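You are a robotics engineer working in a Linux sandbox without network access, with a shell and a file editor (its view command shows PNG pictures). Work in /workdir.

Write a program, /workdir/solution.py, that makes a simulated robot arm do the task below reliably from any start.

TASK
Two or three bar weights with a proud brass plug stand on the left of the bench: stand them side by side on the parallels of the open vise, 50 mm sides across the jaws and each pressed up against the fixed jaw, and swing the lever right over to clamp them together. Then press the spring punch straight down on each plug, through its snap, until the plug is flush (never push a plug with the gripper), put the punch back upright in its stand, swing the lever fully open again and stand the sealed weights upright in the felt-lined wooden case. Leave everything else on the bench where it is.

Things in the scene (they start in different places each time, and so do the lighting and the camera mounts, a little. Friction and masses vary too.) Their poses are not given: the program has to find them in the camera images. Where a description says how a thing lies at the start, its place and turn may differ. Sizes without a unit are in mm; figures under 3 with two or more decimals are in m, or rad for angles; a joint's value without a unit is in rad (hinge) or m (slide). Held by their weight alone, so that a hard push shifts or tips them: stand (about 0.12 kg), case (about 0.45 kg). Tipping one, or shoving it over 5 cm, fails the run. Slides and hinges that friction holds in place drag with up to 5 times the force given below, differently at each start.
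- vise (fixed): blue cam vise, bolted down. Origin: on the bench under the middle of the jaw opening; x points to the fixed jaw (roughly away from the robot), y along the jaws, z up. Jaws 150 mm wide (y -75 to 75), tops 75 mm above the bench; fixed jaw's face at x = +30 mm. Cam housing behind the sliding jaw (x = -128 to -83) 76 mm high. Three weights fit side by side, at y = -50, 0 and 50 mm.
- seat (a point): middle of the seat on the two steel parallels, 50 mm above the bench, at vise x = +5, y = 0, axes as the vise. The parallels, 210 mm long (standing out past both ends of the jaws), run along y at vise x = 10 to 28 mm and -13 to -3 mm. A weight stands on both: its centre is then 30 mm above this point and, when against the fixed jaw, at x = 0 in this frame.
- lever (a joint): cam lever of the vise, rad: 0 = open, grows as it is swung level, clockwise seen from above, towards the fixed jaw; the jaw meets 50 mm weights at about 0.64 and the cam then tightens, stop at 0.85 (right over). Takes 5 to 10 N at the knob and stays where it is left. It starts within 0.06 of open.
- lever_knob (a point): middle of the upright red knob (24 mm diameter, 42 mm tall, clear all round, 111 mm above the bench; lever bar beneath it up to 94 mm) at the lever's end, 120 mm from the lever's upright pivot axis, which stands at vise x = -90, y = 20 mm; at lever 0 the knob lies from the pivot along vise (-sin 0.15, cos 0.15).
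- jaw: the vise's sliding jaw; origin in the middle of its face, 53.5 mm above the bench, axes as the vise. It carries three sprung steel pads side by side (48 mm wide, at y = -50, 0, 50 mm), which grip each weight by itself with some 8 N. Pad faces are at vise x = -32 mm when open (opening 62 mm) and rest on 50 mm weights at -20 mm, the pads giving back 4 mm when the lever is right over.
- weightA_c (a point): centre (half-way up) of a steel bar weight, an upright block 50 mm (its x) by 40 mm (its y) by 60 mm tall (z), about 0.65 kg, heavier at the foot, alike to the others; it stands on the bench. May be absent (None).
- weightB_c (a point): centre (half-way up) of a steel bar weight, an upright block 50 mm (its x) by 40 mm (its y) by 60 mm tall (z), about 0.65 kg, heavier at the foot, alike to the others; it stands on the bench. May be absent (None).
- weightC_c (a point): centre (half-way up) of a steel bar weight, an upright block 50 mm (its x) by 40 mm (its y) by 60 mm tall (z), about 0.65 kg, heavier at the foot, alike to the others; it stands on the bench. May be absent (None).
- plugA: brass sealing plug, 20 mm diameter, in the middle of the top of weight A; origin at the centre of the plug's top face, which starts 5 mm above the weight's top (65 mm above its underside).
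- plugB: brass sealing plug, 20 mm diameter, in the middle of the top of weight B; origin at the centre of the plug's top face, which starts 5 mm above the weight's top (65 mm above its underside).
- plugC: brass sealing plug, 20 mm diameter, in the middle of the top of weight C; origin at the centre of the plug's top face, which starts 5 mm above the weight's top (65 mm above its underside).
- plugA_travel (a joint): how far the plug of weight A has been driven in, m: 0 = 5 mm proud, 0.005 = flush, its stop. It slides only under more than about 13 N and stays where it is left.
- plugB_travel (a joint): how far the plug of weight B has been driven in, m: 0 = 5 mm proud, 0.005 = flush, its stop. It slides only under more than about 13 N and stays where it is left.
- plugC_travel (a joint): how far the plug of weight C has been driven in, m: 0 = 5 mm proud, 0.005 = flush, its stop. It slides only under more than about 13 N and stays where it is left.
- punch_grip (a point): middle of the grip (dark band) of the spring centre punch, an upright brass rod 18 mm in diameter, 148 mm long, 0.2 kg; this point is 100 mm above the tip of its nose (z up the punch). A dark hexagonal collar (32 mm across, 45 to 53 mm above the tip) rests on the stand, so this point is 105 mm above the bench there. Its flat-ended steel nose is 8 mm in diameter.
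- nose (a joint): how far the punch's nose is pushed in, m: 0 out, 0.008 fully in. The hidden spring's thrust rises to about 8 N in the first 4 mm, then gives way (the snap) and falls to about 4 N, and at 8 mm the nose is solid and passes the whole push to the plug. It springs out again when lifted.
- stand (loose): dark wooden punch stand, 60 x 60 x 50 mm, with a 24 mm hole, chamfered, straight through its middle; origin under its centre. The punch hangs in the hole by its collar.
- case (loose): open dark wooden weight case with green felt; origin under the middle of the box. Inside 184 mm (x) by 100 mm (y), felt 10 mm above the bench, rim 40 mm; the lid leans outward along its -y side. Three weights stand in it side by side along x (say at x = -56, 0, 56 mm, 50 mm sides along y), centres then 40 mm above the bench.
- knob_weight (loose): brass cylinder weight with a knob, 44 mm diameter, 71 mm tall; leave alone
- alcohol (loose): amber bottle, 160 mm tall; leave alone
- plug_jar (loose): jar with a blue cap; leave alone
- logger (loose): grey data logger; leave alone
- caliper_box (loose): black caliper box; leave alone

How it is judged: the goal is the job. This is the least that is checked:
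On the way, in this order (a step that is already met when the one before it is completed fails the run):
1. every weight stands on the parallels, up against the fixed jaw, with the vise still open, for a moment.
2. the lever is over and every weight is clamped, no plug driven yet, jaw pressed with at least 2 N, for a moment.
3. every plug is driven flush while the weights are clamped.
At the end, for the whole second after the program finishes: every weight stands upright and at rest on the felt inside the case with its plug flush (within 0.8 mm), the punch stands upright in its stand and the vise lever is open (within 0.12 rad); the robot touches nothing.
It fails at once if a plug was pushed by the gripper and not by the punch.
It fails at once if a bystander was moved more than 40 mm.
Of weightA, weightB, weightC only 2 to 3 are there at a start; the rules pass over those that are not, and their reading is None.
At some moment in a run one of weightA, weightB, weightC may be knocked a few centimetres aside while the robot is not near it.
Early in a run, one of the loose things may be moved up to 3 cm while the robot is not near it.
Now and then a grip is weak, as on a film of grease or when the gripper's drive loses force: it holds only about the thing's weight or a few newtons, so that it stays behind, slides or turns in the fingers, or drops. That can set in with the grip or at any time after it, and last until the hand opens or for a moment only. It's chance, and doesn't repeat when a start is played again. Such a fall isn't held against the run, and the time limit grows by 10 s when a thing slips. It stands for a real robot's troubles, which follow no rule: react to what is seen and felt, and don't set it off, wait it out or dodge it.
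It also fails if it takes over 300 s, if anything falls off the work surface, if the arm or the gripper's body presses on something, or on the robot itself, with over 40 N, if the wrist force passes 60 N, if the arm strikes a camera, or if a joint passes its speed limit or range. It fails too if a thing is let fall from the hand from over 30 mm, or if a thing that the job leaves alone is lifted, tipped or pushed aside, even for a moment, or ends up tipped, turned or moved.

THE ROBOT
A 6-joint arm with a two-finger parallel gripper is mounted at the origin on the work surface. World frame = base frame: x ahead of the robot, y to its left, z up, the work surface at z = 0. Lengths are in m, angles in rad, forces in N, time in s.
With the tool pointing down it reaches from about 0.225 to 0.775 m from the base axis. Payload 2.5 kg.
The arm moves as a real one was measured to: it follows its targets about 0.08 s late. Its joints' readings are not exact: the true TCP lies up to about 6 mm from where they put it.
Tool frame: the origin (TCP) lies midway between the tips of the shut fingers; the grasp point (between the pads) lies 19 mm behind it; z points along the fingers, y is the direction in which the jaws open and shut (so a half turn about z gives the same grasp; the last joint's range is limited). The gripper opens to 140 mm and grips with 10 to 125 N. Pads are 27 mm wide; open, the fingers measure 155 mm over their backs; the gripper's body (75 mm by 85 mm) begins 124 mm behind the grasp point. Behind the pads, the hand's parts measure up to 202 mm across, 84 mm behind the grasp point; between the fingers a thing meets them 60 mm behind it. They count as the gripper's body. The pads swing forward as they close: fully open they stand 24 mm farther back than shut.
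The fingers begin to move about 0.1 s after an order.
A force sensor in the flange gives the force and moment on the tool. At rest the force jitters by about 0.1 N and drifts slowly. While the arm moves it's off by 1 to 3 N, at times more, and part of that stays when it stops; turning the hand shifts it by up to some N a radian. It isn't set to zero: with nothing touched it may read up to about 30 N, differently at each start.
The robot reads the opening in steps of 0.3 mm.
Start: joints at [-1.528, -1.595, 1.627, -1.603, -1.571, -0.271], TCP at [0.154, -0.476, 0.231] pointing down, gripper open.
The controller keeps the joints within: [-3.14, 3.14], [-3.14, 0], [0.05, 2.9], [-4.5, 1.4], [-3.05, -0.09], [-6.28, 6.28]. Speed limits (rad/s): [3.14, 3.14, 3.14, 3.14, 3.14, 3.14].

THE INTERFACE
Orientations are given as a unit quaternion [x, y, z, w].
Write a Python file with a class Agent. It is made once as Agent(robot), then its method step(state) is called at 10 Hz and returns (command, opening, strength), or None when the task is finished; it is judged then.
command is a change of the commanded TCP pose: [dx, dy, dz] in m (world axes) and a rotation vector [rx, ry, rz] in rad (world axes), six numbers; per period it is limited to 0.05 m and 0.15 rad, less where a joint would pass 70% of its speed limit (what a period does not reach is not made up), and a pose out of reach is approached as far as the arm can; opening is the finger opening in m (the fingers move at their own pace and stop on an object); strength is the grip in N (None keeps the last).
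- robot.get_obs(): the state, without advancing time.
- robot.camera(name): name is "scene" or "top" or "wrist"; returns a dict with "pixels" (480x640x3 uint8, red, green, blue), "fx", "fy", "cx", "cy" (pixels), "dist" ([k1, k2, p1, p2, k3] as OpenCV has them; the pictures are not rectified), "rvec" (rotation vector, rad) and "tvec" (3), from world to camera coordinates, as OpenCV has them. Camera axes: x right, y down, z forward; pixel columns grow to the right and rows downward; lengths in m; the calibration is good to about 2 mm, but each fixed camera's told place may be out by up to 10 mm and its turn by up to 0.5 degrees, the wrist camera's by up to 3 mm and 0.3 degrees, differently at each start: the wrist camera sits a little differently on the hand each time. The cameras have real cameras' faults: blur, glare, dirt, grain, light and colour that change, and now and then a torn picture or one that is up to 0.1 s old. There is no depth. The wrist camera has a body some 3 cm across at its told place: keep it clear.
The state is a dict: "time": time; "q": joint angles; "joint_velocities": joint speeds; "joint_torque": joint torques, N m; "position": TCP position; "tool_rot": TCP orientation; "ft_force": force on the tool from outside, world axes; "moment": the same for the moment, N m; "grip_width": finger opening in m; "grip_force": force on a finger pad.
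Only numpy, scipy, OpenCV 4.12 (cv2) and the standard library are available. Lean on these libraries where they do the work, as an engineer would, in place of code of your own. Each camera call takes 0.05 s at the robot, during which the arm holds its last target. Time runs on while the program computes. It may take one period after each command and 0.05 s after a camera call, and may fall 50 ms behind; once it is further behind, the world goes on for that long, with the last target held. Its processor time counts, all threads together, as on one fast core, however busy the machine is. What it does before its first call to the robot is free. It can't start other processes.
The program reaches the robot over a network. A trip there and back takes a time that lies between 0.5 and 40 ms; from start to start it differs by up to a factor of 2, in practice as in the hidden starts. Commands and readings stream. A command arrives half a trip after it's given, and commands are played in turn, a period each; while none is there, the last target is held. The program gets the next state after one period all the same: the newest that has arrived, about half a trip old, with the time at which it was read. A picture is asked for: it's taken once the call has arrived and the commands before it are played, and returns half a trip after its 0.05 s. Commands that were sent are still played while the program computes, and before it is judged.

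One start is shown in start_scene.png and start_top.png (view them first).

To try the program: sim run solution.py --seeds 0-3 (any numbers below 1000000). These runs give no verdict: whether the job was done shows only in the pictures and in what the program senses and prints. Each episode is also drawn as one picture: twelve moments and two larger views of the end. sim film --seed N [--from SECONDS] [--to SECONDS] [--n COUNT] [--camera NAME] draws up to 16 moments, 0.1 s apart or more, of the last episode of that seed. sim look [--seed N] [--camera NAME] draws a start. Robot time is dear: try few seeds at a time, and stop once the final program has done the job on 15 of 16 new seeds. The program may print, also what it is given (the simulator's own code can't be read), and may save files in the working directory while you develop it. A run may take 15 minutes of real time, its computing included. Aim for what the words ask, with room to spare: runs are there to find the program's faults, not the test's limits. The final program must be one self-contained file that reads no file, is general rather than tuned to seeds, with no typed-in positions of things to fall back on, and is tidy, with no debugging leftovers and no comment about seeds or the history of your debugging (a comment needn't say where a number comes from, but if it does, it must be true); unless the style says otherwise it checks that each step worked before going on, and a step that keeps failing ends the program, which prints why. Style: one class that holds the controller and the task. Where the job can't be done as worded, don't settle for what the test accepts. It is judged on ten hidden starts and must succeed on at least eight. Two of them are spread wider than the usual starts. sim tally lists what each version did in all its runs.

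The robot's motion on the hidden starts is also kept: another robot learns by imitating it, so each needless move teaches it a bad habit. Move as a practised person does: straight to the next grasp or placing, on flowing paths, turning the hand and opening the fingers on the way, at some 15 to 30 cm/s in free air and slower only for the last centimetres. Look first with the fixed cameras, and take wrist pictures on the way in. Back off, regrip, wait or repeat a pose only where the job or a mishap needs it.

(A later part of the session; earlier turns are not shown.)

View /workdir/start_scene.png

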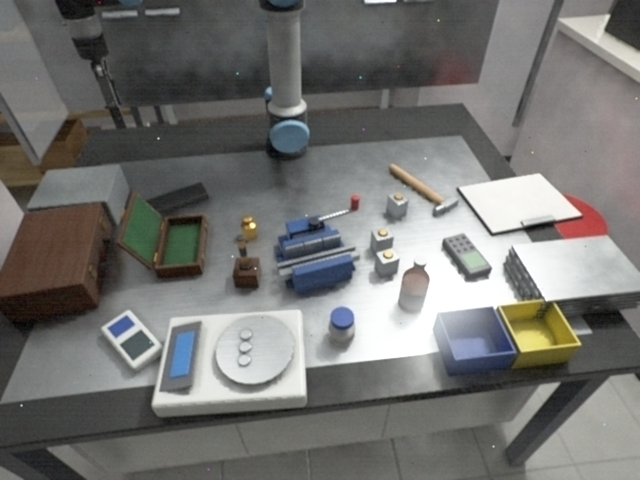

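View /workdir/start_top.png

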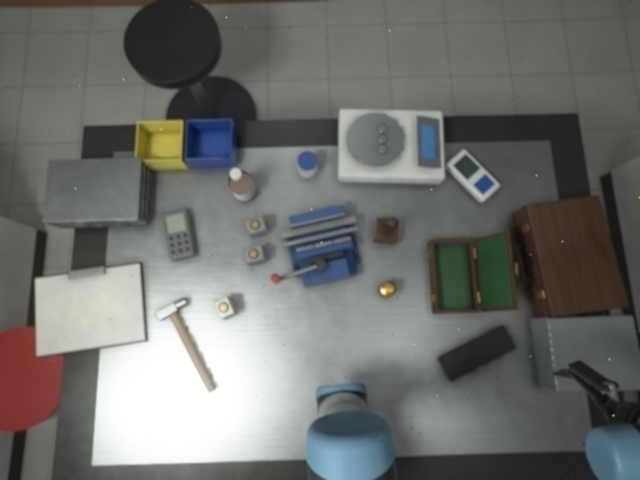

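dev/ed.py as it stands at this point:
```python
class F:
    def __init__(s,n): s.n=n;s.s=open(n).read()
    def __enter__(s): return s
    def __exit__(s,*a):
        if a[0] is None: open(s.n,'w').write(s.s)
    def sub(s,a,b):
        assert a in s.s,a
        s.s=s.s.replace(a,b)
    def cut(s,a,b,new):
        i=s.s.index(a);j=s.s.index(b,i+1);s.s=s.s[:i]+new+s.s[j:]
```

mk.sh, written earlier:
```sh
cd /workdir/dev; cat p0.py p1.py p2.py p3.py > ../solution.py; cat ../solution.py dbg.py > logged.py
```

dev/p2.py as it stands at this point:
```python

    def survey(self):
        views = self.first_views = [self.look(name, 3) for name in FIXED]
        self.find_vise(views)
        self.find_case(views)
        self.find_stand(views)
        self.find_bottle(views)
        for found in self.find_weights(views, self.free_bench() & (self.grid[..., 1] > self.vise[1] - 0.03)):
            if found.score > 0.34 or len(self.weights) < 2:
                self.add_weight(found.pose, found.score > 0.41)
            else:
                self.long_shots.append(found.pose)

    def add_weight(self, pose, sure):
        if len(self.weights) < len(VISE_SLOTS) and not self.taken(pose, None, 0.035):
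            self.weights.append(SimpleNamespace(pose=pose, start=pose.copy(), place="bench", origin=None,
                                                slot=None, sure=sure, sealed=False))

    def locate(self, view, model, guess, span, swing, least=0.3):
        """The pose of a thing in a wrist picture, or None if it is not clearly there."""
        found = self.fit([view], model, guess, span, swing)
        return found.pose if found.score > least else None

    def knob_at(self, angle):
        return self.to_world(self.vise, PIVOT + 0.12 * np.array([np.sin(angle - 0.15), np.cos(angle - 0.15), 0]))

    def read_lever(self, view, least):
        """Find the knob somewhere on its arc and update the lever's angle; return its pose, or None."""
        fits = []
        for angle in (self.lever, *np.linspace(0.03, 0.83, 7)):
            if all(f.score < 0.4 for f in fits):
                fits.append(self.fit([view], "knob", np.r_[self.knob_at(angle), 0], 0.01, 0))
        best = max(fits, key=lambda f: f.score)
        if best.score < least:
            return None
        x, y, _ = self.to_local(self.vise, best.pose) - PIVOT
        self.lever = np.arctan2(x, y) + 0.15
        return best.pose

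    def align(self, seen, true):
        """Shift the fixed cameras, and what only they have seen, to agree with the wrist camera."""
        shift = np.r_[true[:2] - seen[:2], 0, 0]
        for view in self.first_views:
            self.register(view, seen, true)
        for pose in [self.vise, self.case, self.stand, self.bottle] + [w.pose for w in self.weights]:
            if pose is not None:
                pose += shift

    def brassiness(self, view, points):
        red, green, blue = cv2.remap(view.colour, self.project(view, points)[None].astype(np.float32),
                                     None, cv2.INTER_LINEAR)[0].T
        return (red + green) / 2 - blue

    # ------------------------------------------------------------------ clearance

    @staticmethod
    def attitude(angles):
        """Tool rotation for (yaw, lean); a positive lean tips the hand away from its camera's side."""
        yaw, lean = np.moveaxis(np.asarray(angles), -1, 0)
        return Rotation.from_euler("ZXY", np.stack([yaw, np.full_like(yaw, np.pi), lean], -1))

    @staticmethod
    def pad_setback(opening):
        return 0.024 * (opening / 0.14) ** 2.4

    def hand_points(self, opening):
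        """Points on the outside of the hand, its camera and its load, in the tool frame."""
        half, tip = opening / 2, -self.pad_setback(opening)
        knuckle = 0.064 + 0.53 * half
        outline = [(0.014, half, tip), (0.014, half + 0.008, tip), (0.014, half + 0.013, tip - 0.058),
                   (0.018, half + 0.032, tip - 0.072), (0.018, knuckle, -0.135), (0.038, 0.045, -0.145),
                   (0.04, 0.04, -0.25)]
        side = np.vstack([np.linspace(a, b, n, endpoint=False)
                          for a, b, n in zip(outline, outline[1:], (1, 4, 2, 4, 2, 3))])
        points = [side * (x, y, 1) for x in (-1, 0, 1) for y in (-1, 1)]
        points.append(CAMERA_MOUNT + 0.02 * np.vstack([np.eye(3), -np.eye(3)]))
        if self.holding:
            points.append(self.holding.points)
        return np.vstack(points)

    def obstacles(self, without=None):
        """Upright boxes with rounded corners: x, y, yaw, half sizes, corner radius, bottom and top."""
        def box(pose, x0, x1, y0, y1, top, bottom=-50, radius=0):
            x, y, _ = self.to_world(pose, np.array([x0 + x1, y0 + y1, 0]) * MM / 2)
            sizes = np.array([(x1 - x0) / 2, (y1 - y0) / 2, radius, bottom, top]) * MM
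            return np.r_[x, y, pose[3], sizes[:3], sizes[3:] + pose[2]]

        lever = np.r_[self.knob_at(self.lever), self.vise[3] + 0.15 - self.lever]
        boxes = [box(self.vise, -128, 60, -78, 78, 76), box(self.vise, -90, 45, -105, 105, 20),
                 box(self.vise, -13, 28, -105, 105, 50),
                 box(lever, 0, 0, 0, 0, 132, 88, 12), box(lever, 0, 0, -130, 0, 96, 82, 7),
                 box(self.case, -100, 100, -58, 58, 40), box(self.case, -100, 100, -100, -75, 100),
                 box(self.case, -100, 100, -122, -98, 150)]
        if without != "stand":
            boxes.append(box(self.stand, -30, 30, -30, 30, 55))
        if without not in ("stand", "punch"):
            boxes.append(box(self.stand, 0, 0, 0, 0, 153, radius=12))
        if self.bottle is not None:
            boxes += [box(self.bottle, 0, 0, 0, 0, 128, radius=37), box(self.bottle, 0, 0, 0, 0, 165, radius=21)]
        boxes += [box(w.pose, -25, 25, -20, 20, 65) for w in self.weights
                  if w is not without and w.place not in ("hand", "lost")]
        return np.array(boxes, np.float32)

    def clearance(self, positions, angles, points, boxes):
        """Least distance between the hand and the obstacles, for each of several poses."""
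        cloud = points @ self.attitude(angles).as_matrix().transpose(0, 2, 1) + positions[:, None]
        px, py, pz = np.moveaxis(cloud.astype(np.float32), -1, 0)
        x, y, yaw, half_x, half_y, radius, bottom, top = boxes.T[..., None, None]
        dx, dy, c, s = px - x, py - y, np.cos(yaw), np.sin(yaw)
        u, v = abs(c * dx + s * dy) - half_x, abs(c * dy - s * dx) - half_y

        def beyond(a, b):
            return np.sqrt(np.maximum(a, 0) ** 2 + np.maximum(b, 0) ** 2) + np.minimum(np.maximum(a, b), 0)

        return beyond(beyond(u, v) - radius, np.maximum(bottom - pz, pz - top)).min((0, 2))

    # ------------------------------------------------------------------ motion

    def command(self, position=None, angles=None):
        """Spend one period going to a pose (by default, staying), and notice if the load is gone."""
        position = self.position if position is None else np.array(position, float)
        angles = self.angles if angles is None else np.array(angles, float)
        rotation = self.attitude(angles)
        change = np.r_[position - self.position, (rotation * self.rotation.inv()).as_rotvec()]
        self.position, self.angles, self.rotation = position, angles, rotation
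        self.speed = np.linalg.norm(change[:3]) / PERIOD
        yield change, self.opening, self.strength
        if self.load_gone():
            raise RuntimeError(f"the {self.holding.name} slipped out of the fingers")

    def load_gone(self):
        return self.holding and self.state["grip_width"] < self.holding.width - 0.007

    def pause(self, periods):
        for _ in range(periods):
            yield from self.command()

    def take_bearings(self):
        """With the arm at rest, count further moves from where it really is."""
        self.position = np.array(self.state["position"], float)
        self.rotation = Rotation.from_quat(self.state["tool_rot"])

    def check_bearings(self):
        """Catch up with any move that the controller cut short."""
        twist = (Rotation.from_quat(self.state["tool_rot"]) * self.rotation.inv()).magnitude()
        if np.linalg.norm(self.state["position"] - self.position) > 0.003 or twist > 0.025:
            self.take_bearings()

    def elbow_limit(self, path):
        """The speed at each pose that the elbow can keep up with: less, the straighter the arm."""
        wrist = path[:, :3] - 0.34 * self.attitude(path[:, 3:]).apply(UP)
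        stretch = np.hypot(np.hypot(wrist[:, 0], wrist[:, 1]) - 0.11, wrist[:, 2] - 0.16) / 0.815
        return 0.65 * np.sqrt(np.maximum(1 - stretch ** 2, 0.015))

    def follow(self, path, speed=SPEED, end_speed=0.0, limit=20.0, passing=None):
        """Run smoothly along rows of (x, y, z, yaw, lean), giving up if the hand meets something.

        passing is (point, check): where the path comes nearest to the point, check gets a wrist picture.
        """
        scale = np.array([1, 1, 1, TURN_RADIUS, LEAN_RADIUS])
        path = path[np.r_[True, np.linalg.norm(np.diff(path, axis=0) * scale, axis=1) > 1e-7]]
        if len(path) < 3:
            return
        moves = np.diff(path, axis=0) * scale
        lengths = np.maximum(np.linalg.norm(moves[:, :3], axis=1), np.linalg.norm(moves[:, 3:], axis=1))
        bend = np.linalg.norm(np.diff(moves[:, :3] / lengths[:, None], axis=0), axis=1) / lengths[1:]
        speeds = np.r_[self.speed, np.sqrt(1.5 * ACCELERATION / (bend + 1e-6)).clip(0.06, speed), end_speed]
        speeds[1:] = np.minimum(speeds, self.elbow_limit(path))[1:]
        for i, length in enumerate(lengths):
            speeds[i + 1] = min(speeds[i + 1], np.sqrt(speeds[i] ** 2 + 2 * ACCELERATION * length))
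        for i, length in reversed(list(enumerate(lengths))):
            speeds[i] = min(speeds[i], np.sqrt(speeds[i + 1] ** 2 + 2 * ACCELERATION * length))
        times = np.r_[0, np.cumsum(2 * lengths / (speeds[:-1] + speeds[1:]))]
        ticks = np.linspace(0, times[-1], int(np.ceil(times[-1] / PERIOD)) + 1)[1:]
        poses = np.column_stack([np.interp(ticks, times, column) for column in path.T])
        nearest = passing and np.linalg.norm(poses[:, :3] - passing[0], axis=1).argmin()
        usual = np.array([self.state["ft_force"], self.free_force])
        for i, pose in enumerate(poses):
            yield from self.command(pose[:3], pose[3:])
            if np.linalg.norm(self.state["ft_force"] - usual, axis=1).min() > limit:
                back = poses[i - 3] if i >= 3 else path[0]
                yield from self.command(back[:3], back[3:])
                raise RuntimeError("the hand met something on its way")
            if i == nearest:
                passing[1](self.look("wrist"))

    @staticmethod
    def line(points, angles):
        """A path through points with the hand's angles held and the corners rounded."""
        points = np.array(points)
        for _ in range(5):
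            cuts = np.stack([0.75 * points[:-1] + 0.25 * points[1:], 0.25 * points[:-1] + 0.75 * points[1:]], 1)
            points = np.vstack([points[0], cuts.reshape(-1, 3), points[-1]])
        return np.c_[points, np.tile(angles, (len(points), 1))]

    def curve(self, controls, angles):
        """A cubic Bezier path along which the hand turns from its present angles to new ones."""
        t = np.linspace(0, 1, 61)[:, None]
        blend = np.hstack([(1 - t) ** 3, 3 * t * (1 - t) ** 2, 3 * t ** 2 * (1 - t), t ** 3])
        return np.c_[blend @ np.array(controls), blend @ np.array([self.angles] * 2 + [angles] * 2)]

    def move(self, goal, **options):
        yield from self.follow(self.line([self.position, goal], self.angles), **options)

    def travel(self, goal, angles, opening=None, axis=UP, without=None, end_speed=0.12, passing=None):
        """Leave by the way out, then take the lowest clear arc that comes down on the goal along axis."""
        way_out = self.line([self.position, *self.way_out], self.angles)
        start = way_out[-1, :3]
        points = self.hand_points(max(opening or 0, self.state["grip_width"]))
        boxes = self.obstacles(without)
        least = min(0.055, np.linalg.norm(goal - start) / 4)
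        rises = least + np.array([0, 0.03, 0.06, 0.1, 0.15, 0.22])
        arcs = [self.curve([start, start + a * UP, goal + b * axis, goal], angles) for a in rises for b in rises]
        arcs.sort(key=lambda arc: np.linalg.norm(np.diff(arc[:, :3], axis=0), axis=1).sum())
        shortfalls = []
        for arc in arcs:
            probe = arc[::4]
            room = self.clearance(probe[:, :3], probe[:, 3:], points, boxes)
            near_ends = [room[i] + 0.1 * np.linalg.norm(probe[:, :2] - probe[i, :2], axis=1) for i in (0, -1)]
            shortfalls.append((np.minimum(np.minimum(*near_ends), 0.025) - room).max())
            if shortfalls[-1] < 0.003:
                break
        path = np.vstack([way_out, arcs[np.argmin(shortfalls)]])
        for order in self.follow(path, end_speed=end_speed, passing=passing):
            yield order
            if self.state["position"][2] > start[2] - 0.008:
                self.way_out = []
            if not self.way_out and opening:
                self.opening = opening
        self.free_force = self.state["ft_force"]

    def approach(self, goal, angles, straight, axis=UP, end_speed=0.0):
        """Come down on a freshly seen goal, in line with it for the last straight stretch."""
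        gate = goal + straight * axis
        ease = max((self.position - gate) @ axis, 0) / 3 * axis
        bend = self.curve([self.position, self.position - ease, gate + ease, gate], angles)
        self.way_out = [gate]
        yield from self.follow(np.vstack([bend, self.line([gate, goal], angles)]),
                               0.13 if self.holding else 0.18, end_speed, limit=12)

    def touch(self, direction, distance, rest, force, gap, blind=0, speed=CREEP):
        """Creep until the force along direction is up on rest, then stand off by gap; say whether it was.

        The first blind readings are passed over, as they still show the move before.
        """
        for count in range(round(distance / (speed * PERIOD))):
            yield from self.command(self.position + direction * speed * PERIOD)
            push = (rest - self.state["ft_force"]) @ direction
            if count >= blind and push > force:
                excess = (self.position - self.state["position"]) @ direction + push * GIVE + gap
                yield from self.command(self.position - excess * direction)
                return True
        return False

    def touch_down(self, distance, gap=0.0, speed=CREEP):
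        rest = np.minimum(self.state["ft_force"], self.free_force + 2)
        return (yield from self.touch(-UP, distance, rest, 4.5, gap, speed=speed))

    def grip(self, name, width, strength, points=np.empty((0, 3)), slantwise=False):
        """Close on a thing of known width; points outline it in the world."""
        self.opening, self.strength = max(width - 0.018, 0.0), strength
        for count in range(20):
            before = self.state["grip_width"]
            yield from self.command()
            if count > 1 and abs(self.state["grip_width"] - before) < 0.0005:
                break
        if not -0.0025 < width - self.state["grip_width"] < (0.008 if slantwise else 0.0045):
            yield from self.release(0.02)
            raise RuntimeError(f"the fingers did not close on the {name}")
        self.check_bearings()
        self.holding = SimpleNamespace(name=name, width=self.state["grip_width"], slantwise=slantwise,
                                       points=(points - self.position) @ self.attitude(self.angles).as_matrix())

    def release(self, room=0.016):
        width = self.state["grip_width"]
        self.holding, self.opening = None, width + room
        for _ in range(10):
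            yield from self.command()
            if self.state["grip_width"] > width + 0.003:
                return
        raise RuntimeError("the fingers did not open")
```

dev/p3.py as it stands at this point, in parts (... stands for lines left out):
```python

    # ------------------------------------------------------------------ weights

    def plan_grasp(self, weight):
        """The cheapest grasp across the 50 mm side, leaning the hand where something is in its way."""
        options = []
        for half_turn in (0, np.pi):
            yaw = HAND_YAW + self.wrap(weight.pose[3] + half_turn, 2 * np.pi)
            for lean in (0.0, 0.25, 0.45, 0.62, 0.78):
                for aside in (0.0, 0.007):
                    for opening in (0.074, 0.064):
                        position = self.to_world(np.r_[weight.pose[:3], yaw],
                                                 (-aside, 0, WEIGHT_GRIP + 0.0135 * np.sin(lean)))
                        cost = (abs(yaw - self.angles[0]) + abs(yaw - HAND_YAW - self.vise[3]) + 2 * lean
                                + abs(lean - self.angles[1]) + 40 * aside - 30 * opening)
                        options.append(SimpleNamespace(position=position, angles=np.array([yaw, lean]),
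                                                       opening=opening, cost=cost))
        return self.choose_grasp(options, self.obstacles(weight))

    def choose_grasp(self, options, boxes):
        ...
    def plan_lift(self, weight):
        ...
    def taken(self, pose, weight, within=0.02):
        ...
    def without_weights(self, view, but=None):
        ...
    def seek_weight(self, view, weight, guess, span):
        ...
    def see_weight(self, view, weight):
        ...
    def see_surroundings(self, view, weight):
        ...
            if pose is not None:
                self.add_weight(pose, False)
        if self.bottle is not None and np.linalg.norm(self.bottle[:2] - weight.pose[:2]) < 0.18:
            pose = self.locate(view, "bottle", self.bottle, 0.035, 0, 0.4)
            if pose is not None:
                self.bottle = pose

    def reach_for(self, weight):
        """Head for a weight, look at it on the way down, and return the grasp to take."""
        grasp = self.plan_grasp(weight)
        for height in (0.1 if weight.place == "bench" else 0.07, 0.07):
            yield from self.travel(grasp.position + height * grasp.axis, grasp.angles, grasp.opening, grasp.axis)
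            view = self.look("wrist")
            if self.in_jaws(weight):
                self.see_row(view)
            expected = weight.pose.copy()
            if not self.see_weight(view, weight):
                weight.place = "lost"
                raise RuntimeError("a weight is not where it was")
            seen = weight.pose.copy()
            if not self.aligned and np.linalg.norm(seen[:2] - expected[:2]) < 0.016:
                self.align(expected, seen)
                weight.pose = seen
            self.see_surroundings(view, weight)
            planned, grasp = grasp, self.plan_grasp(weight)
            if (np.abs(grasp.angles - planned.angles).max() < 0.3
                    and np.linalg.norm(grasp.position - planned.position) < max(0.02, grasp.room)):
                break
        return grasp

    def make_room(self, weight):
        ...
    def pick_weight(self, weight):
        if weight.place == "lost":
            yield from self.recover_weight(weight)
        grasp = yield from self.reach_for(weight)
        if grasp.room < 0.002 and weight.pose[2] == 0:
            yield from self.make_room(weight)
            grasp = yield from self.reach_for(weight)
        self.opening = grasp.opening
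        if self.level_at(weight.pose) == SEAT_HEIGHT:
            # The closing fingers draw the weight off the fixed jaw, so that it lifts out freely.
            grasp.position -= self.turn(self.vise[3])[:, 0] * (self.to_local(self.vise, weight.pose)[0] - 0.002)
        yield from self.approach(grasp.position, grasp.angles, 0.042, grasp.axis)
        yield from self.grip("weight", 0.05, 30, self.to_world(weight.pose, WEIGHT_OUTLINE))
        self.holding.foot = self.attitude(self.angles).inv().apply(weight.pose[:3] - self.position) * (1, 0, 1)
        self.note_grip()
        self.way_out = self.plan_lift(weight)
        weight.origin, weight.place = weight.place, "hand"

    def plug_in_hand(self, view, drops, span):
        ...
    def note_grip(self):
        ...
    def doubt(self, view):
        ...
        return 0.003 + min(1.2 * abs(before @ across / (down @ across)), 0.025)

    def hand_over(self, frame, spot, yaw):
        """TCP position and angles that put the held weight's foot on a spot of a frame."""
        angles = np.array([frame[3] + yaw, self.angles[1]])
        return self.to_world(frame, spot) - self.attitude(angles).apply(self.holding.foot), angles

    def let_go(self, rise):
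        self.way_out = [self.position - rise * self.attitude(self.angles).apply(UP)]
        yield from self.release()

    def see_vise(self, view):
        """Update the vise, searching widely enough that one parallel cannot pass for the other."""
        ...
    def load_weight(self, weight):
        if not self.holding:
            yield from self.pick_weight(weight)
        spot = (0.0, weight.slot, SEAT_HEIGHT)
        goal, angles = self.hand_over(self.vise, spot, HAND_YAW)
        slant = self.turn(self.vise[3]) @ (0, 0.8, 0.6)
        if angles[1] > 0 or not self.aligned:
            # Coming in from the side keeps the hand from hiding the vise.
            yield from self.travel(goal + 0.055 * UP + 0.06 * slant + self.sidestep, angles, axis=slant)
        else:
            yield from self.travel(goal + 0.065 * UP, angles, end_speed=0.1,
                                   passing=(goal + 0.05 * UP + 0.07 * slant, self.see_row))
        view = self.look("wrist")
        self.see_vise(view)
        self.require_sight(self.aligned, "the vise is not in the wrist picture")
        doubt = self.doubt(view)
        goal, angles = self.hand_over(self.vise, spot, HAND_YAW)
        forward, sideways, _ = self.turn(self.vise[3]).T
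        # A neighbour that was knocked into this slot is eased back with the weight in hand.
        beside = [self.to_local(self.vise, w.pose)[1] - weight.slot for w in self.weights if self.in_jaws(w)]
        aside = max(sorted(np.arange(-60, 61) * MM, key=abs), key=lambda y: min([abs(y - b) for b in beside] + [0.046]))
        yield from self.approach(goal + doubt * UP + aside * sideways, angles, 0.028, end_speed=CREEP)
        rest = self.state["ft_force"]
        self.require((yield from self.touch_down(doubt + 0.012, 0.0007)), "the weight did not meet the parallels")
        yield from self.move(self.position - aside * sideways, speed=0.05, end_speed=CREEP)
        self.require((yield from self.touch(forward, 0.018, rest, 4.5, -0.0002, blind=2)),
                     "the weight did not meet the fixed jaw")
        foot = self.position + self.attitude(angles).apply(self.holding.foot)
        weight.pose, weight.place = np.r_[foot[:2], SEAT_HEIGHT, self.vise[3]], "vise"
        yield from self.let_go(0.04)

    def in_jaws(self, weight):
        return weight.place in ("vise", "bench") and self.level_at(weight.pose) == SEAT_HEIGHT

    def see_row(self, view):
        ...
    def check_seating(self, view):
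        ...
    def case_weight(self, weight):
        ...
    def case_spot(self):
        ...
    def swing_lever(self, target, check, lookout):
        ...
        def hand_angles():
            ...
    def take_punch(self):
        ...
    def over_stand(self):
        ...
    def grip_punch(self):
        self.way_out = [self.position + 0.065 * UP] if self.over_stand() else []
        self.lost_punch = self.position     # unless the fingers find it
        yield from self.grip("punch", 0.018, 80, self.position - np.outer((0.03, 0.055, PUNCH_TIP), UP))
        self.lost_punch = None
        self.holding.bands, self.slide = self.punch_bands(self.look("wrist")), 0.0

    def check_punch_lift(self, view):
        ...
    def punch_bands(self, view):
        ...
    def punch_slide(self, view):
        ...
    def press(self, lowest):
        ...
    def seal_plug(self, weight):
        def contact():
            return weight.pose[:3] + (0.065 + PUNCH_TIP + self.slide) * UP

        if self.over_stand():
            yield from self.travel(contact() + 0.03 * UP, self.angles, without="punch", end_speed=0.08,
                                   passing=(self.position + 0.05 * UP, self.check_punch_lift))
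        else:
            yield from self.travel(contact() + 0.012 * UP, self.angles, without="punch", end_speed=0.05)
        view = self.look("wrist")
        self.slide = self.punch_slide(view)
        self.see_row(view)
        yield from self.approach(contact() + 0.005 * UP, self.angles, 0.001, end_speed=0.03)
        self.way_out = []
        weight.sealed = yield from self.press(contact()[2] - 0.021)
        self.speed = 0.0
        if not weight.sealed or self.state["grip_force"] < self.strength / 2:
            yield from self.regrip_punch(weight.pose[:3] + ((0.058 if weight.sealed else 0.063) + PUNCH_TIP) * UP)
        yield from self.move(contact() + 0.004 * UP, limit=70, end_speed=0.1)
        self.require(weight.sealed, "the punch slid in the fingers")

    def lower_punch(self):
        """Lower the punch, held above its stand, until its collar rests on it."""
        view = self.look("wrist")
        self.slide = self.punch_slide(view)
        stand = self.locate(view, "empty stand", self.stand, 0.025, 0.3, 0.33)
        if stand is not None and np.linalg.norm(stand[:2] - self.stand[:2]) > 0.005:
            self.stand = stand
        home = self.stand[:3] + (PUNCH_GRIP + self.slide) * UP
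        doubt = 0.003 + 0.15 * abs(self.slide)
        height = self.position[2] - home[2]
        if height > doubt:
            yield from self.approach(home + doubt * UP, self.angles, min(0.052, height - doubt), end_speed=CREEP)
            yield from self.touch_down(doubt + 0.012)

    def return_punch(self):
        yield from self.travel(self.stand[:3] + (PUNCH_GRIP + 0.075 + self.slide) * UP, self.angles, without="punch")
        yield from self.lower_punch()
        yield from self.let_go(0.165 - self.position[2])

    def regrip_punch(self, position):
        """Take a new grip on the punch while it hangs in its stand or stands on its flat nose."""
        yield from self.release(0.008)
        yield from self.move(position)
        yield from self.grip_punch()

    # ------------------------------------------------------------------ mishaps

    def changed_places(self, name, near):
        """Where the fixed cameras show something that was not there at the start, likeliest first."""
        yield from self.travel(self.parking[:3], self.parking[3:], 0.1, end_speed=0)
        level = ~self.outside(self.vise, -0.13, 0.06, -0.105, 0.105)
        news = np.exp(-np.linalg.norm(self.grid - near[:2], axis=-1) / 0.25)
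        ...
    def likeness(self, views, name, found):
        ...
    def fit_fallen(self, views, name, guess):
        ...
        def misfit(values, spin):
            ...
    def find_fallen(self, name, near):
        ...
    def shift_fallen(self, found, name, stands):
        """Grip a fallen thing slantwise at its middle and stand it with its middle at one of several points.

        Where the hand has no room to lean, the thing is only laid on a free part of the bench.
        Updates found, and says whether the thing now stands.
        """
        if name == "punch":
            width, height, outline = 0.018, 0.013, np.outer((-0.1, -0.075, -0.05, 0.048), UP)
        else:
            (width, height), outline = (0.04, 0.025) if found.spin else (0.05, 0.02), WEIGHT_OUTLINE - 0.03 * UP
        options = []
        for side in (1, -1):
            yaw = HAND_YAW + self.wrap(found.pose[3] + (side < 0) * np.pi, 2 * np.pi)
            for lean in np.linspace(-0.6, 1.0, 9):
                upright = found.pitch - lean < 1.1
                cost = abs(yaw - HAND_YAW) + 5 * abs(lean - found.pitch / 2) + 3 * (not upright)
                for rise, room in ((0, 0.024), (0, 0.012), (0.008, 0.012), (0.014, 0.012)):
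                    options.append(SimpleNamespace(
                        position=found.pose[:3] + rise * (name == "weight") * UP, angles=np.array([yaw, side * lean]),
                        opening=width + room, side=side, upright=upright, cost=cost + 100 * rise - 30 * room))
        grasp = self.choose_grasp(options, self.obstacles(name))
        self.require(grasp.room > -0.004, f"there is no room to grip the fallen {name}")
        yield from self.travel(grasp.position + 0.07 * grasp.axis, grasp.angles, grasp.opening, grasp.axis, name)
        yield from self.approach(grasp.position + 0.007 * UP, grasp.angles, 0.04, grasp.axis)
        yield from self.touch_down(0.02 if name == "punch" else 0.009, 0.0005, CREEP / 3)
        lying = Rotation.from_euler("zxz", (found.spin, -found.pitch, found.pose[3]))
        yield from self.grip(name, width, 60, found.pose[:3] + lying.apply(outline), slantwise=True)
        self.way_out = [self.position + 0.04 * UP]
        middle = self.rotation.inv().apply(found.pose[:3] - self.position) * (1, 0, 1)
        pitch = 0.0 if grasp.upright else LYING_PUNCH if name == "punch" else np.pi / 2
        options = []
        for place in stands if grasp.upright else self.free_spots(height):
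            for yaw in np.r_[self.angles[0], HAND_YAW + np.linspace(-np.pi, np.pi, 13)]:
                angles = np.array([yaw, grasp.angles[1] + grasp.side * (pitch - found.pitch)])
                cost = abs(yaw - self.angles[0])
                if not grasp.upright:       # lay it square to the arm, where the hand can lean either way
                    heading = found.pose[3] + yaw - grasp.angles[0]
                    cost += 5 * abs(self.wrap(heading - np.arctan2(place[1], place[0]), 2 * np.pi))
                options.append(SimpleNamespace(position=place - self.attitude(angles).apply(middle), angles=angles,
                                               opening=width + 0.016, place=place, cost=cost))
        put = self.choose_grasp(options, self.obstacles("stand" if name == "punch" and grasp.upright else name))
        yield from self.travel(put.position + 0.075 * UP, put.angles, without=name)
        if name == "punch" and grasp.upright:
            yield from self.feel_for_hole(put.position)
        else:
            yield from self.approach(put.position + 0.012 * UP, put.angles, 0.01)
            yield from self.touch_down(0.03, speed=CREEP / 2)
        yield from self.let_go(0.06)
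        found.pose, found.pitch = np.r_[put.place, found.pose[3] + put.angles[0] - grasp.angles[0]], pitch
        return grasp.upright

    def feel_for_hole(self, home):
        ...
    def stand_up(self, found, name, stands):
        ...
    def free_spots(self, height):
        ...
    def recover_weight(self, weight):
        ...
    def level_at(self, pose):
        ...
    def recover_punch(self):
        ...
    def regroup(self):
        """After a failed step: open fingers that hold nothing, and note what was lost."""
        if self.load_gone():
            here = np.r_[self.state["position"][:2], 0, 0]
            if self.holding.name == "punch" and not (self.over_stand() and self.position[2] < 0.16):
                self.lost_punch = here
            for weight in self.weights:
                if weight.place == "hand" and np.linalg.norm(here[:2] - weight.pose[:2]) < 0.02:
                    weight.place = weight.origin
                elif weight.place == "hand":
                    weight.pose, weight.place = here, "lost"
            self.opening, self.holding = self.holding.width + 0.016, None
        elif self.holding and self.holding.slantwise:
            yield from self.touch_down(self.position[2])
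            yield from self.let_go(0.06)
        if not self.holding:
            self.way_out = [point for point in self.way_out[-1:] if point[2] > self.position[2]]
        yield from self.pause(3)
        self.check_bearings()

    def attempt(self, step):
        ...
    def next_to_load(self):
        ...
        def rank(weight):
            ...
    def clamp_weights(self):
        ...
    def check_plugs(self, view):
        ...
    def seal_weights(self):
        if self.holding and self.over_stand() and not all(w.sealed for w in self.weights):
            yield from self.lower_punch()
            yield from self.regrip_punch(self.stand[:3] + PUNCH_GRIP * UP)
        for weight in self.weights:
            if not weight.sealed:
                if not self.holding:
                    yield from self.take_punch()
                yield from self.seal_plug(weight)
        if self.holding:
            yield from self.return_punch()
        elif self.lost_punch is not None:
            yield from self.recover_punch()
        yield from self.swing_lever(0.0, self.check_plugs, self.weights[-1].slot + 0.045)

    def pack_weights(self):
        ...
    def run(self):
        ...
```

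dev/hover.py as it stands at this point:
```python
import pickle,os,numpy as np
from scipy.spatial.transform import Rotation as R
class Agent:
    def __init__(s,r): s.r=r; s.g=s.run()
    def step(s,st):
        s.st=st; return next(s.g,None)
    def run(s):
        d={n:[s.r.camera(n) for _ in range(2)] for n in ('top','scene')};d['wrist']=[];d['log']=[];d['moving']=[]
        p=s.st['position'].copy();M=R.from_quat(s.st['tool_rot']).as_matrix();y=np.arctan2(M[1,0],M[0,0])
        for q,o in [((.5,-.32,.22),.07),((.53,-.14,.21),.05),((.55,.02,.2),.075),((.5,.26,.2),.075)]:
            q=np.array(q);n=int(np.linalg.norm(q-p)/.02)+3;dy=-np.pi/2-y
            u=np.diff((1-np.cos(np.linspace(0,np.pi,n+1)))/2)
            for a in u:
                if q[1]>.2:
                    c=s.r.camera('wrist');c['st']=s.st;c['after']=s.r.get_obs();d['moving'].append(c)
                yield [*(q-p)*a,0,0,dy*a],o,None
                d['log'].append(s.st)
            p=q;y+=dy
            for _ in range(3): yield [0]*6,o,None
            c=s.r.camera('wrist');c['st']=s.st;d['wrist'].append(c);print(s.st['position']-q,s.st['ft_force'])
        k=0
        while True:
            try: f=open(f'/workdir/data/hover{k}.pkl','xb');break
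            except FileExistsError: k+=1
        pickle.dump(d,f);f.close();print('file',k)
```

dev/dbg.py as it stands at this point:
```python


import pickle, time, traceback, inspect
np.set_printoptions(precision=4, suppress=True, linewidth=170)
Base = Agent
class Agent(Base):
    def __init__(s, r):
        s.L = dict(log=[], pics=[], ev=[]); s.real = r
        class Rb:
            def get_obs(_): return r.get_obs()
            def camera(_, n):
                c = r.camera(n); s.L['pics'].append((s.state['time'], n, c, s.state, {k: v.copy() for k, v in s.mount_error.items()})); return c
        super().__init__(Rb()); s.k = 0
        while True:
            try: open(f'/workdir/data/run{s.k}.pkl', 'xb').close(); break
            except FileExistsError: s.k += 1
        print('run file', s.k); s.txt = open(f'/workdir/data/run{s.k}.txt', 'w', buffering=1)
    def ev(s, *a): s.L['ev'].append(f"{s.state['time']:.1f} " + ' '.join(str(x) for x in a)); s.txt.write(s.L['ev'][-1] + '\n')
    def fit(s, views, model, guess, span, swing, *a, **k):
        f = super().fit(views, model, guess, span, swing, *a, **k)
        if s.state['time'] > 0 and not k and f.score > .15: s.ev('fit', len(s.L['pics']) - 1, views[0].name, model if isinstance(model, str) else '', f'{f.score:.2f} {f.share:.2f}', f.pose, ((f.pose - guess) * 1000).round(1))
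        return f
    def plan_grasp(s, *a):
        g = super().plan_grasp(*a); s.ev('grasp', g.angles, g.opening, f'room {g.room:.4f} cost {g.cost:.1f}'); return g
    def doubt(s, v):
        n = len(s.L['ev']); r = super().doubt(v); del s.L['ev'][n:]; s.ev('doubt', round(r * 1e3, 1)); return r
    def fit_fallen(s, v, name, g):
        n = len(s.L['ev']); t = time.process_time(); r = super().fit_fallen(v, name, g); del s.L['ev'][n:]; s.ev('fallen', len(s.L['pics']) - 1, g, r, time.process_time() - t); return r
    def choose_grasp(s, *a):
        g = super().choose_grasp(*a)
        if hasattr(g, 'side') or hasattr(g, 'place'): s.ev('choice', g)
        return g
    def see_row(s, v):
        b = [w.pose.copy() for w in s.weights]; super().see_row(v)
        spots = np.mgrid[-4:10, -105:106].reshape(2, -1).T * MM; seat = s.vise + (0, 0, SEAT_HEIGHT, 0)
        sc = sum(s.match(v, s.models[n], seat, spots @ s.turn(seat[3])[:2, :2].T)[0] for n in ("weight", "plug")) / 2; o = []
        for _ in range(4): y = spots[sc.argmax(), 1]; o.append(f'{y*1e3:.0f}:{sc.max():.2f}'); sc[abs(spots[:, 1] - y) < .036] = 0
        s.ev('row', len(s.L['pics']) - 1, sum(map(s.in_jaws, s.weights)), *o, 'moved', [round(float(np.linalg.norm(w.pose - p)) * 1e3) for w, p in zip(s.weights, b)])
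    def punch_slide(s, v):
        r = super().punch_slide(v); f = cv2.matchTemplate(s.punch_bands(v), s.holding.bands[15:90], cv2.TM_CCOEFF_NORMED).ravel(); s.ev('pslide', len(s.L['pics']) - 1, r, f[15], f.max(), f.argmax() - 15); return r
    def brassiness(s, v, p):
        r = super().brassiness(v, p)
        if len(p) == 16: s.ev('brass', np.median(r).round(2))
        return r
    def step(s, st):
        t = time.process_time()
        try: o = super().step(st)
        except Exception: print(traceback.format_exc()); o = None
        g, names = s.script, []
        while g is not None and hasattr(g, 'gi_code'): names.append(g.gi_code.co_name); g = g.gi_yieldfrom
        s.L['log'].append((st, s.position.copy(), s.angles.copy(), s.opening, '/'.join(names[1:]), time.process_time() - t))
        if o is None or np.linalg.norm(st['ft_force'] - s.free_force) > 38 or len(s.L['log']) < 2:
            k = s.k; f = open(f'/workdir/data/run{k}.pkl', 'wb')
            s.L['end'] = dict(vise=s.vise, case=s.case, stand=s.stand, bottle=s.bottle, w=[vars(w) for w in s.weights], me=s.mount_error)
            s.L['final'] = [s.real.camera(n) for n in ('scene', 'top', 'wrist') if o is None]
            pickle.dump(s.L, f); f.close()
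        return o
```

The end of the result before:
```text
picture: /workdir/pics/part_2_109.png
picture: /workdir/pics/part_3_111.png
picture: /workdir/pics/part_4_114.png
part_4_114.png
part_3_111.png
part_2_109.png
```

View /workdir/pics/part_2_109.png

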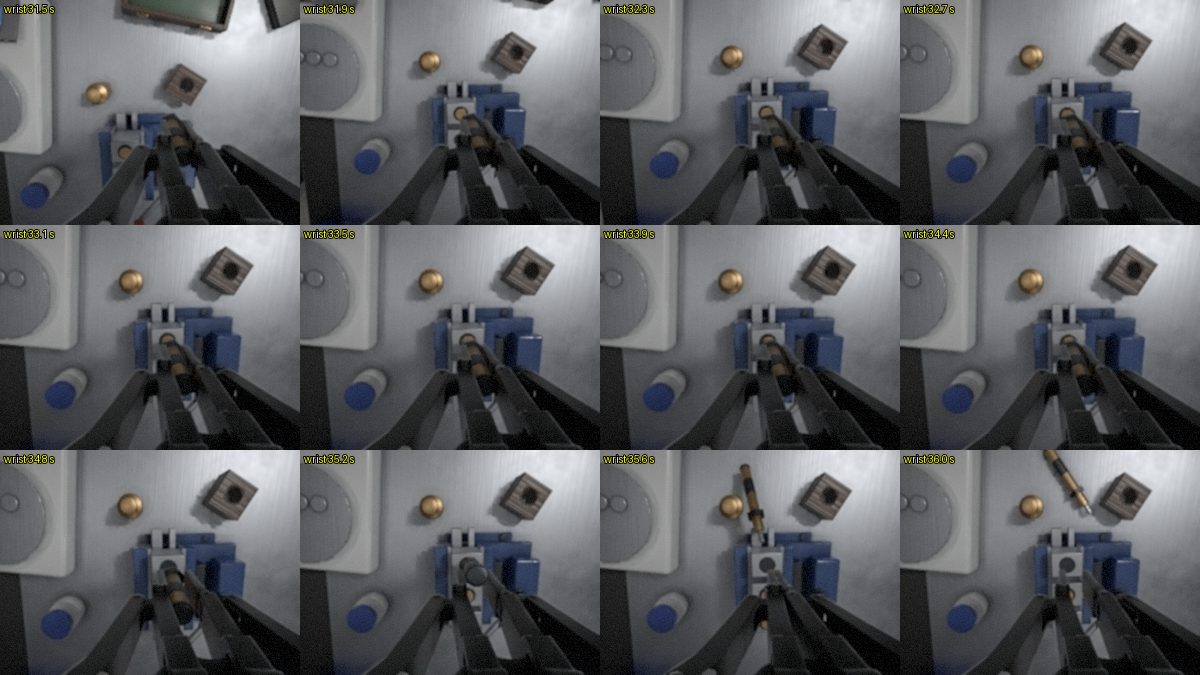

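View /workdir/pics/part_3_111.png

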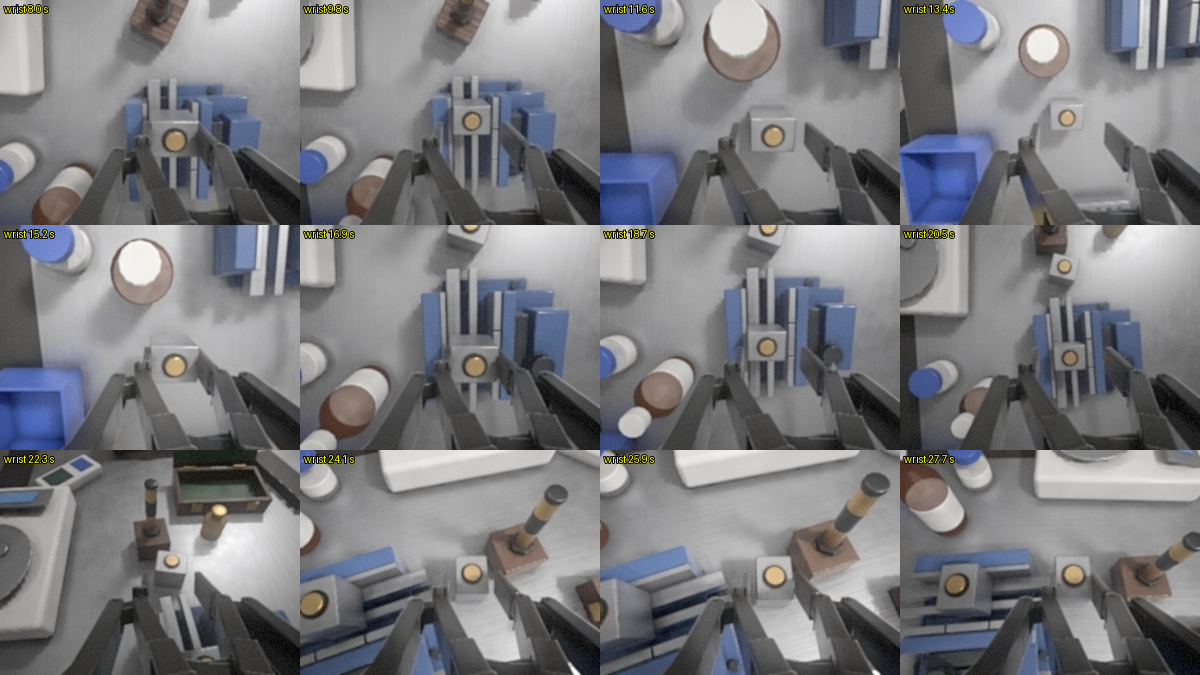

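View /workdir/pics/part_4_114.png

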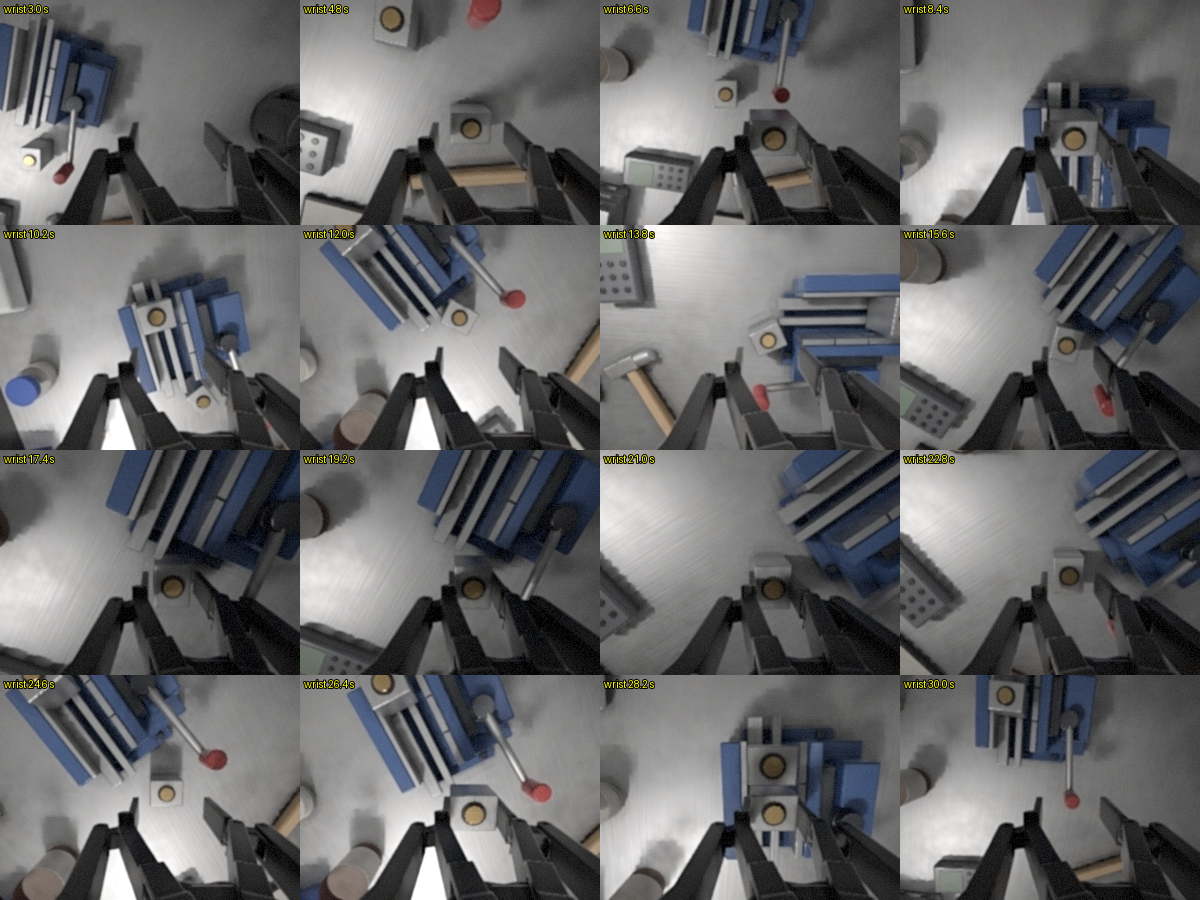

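```bash
cd /workdir/dev; python3 - <<'E'
from ed import F
with F('p2.py') as f:
    f.cut("        boxes = [box(self.vise","                 box(lever",'''        boxes = [box(self.vise, -60, 60, -76, 76, 76), box(self.vise, -128, -60, -50, 50, 76),
                 box(self.vise, -128, 60, -76, 76, 33), box(self.vise, -90, 42, -95, 95, 18),
                 box(self.vise, -13, 28, -105, 105, 50),
''')
with F('p3.py') as f:
    f.sub("def plan_grasp(self, weight):","def plan_grasp(self, weight, crosswise=False):")
    f.sub("across the 50 mm side, leaning","across 50 mm (crosswise, 40 mm), leaning")
    f.sub("weight.pose[3] + half_turn,","weight.pose[3] + half_turn + crosswise * np.pi / 2,")
    f.sub("for opening in (0.074, 0.064):","for opening in (0.064, 0.054) if crosswise else (0.074, 0.064):")
    f.sub("def reach_for(self, weight):","def reach_for(self, weight):")
    f.cut("    def reach_for","            view = self.look",'''    def feasible_grasp(self, weight):
        """The proper grasp or, for a weight that is hemmed in on the bench, a crosswise one."""
        grasp = self.plan_grasp(weight)
        if grasp.room < 0.003 and weight.pose[2] == 0:
            return max(grasp, self.plan_grasp(weight, crosswise=True), key=lambda g: g.room - 0.002 * g.crosswise)
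        return grasp

    def reach_for(self, weight):
        """Head for a weight, look at it on the way down, and take hold of it; return the grasp."""
        grasp = self.feasible_grasp(weight)
        for height in (0.1 if weight.place == "bench" else 0.07, 0.08, 0.08):
            yield from self.travel(grasp.position + height * grasp.axis, grasp.angles, grasp.opening, grasp.axis)
''')
    f.sub("planned, grasp = grasp, self.plan_grasp(weight)","planned, grasp = grasp, self.feasible_grasp(weight)")
    f.sub("opening=opening, cost=cost))\n        return self.choose","opening=opening, crosswise=crosswise, cost=cost))\n        return self.choose")
    f.cut("        return grasp\n\n    def make_room","        self.holding.foot =",'''        self.require(grasp.room > -0.002, "there is no room to grip a weight")
        self.opening = grasp.opening
        if self.level_at(weight.pose) == weight.pose[2] == SEAT_HEIGHT:
            # The closing fingers draw the weight off the fixed jaw, so that it lifts out freely.
            grasp.position -= self.turn(self.vise[3])[:, 0] * (self.to_local(self.vise, weight.pose)[0] - 0.002)
        yield from self.approach(grasp.position, grasp.angles, 0.042, grasp.axis)
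        outline = self.to_world(weight.pose, WEIGHT_OUTLINE)
        yield from self.grip("weight", 0.04 if grasp.crosswise else 0.05, 30, outline)
        return grasp

    def make_room(self, weight):
        """Draw a weight that is held crosswise just above the bench to where it can be gripped properly."""
        pose, boxes, points = weight.pose, self.obstacles(weight), self.hand_points(0.052)
        shifts = [size * self.turn(a)[:, 0] for size in (0.02, 0.045) for a in np.arange(12) * np.pi / 6]
        costs = []
        for shift in shifts:
            way = self.position + np.outer(np.linspace(0, 1, 5), shift)
            room = self.clearance(way, np.tile(self.angles, (5, 1)), points, boxes)
            weight.pose = pose + np.r_[shift, 0]
            clear = room[1:].min() > min(room[0] - 0.0005, 0.004)
            costs.append(self.plan_grasp(weight).cost + 40 * np.linalg.norm(shift) if clear else np.inf)
        weight.pose = pose
        self.require(np.isfinite(min(costs)), "a hemmed-in weight cannot be drawn clear")
        shift = shifts[np.argmin(costs)]
        lifted = self.position + 0.003 * UP
        yield from self.follow(self.line([self.position, lifted, lifted + shift], self.angles), 0.05, limit=12)
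        yield from self.touch_down(0.008, speed=CREEP / 2)
        weight.pose = pose + np.r_[shift, 0]
        yield from self.let_go(0.08, 0.01)

    def pick_weight(self, weight):
        if weight.place == "lost":
            yield from self.recover_weight(weight)
        for count in range(3):
            if not (yield from self.reach_for(weight)).crosswise:
                break
            yield from self.make_room(weight)
        else:
            raise RuntimeError("a weight stays hemmed in")
''')
    f.sub("for count in range(3):\n            if not (yield","for _ in range(3):\n            if not (yield")
    f.sub("def let_go(self, rise):","def let_go(self, rise, room=0.016):")
    f.sub("apply(UP)]\n        yield from self.release()","apply(UP)]\n        yield from self.release(room)")
    f.sub("30, outline)","30, outline, makeshift=grasp.crosswise)")
    f.sub("slantwise=True","makeshift=True"); f.sub("holding.slantwise","holding.makeshift")
    f.sub('''weight.place in ("vise", "bench") and self.level_at(weight.pose) == SEAT_HEIGHT''','''weight.place in ("vise", "bench") and self.level_at(weight.pose) == weight.pose[2] == SEAT_HEIGHT''')
    f.cut('''        if not weight.sealed or self.state["grip_force"]''',"    def lower_punch",'''        weak = not weight.sealed or self.state["grip_force"] < self.strength / 2
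        if weak:
            # Stand the punch on its flat nose, and open and shut the fingers before it can topple.
            yield from self.move(contact() - 0.001 * UP, speed=0.05, limit=70)
            self.slide = self.punch_slide(self.look("wrist"))
            yield from self.move(contact() - 0.001 * UP)
            yield from self.pause(1)
            shut, self.opening = self.opening, self.state["grip_width"] + 0.008
            yield from self.pause(1)
            self.opening = shut
            yield from self.pause(3)
        yield from self.move(contact() + 0.004 * UP, limit=70, end_speed=0.1)
        self.require(weight.sealed, "the punch slid in the fingers")

''')
    f.cut("    def regrip_punch","    # ------------------------------------------------------------------ mishaps",'''    def regrip_punch(self):
        """Hang the punch back in its stand and take a new grip."""
        yield from self.lower_punch()
        yield from self.release(0.008)
        yield from self.move(self.stand[:3] + PUNCH_GRIP * UP)
        yield from self.grip_punch()

''')
    f.sub("            yield from self.lower_punch()\n            yield from self.regrip_punch(self.stand[:3] + PUNCH_GRIP * UP)\n","            yield from self.regrip_punch()\n")
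    f.sub("0.065 * UP] if self.over_stand() else []","0.065 * UP]")
    f.sub("        weak = not weight.sealed or self.state[\"grip_force\"] < self.strength / 2\n        if weak:","        if not weight.sealed or self.state[\"grip_force\"] < self.strength / 2:")
with F('p2.py') as f:
    f.sub("slantwise","makeshift")
    f.sub('''points outline it in the world."""''','''points outline it in the world.

        A makeshift grip serves only to put a thing right, and is given up after any failure.
        """''')
    f.sub("def release(self, room=0.016)","def release(self, room)")
with F('dbg.py') as f:
    f.sub("def plan_grasp(s, *a):\n        g = super().plan_grasp(*a)","def plan_grasp(s, *a, **k):\n        g = super().plan_grasp(*a, **k)")
E
sh mk.sh; cat logged.py - > force.py <<'E'

Logged = Agent
class Agent(Logged):
    p = 0
    def press(s, lowest):
        s.p += 1
        return (yield from super().press(lowest + (0.016 if s.p == 1 else 0)))
E
cd ..; sim run dev/force.py --seeds 111,114,109
```

```text
seed 111: ran (40.47 s, 2.34 s of it while the program computed)
  peaks (forces smoothed over 0.04 s; joint_speed as a share of its limit): {'wrist_N': 54.77, 'joint_speed': 0.38}
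  printed:
    run file 41
    5.8 s: the weight slipped out of the fingers
    19.2 s: a weight is not on its seat
    29.5 s: there is no room to grip the fallen weight
    38.2 s: the hand met something on its way
    39.0 s: the hand met something on its way
    Stopped: 'clamp_weights' failed 5 times, for the reasons above
seed 114: ran (63.5 s, 0.69 s of it while the program computed)
  peaks (forces smoothed over 0.04 s; joint_speed as a share of its limit): {'wrist_N': 29.03, 'joint_speed': 0.51}
  printed:
    run file 42
    34.0 s: the punch slid in the fingers
    Done: 2 weights sealed and in the case.
seed 109: ran (71.8 s, 0.69 s of it while the program computed)
  peaks (forces smoothed over 0.04 s; joint_speed as a share of its limit): {'wrist_N': 28.37, 'joint_speed': 0.52}
  printed:
    run file 43
    34.0 s: the punch slid in the fingers
    Done: 3 weights sealed and in the case.
seed 109 drawn, picture: /workdir/pics/film_103_109.png
seed 111 drawn, picture: /workdir/pics/film_103_111.png
seed 114 drawn, picture: /workdir/pics/film_103_114.png
3 run
```

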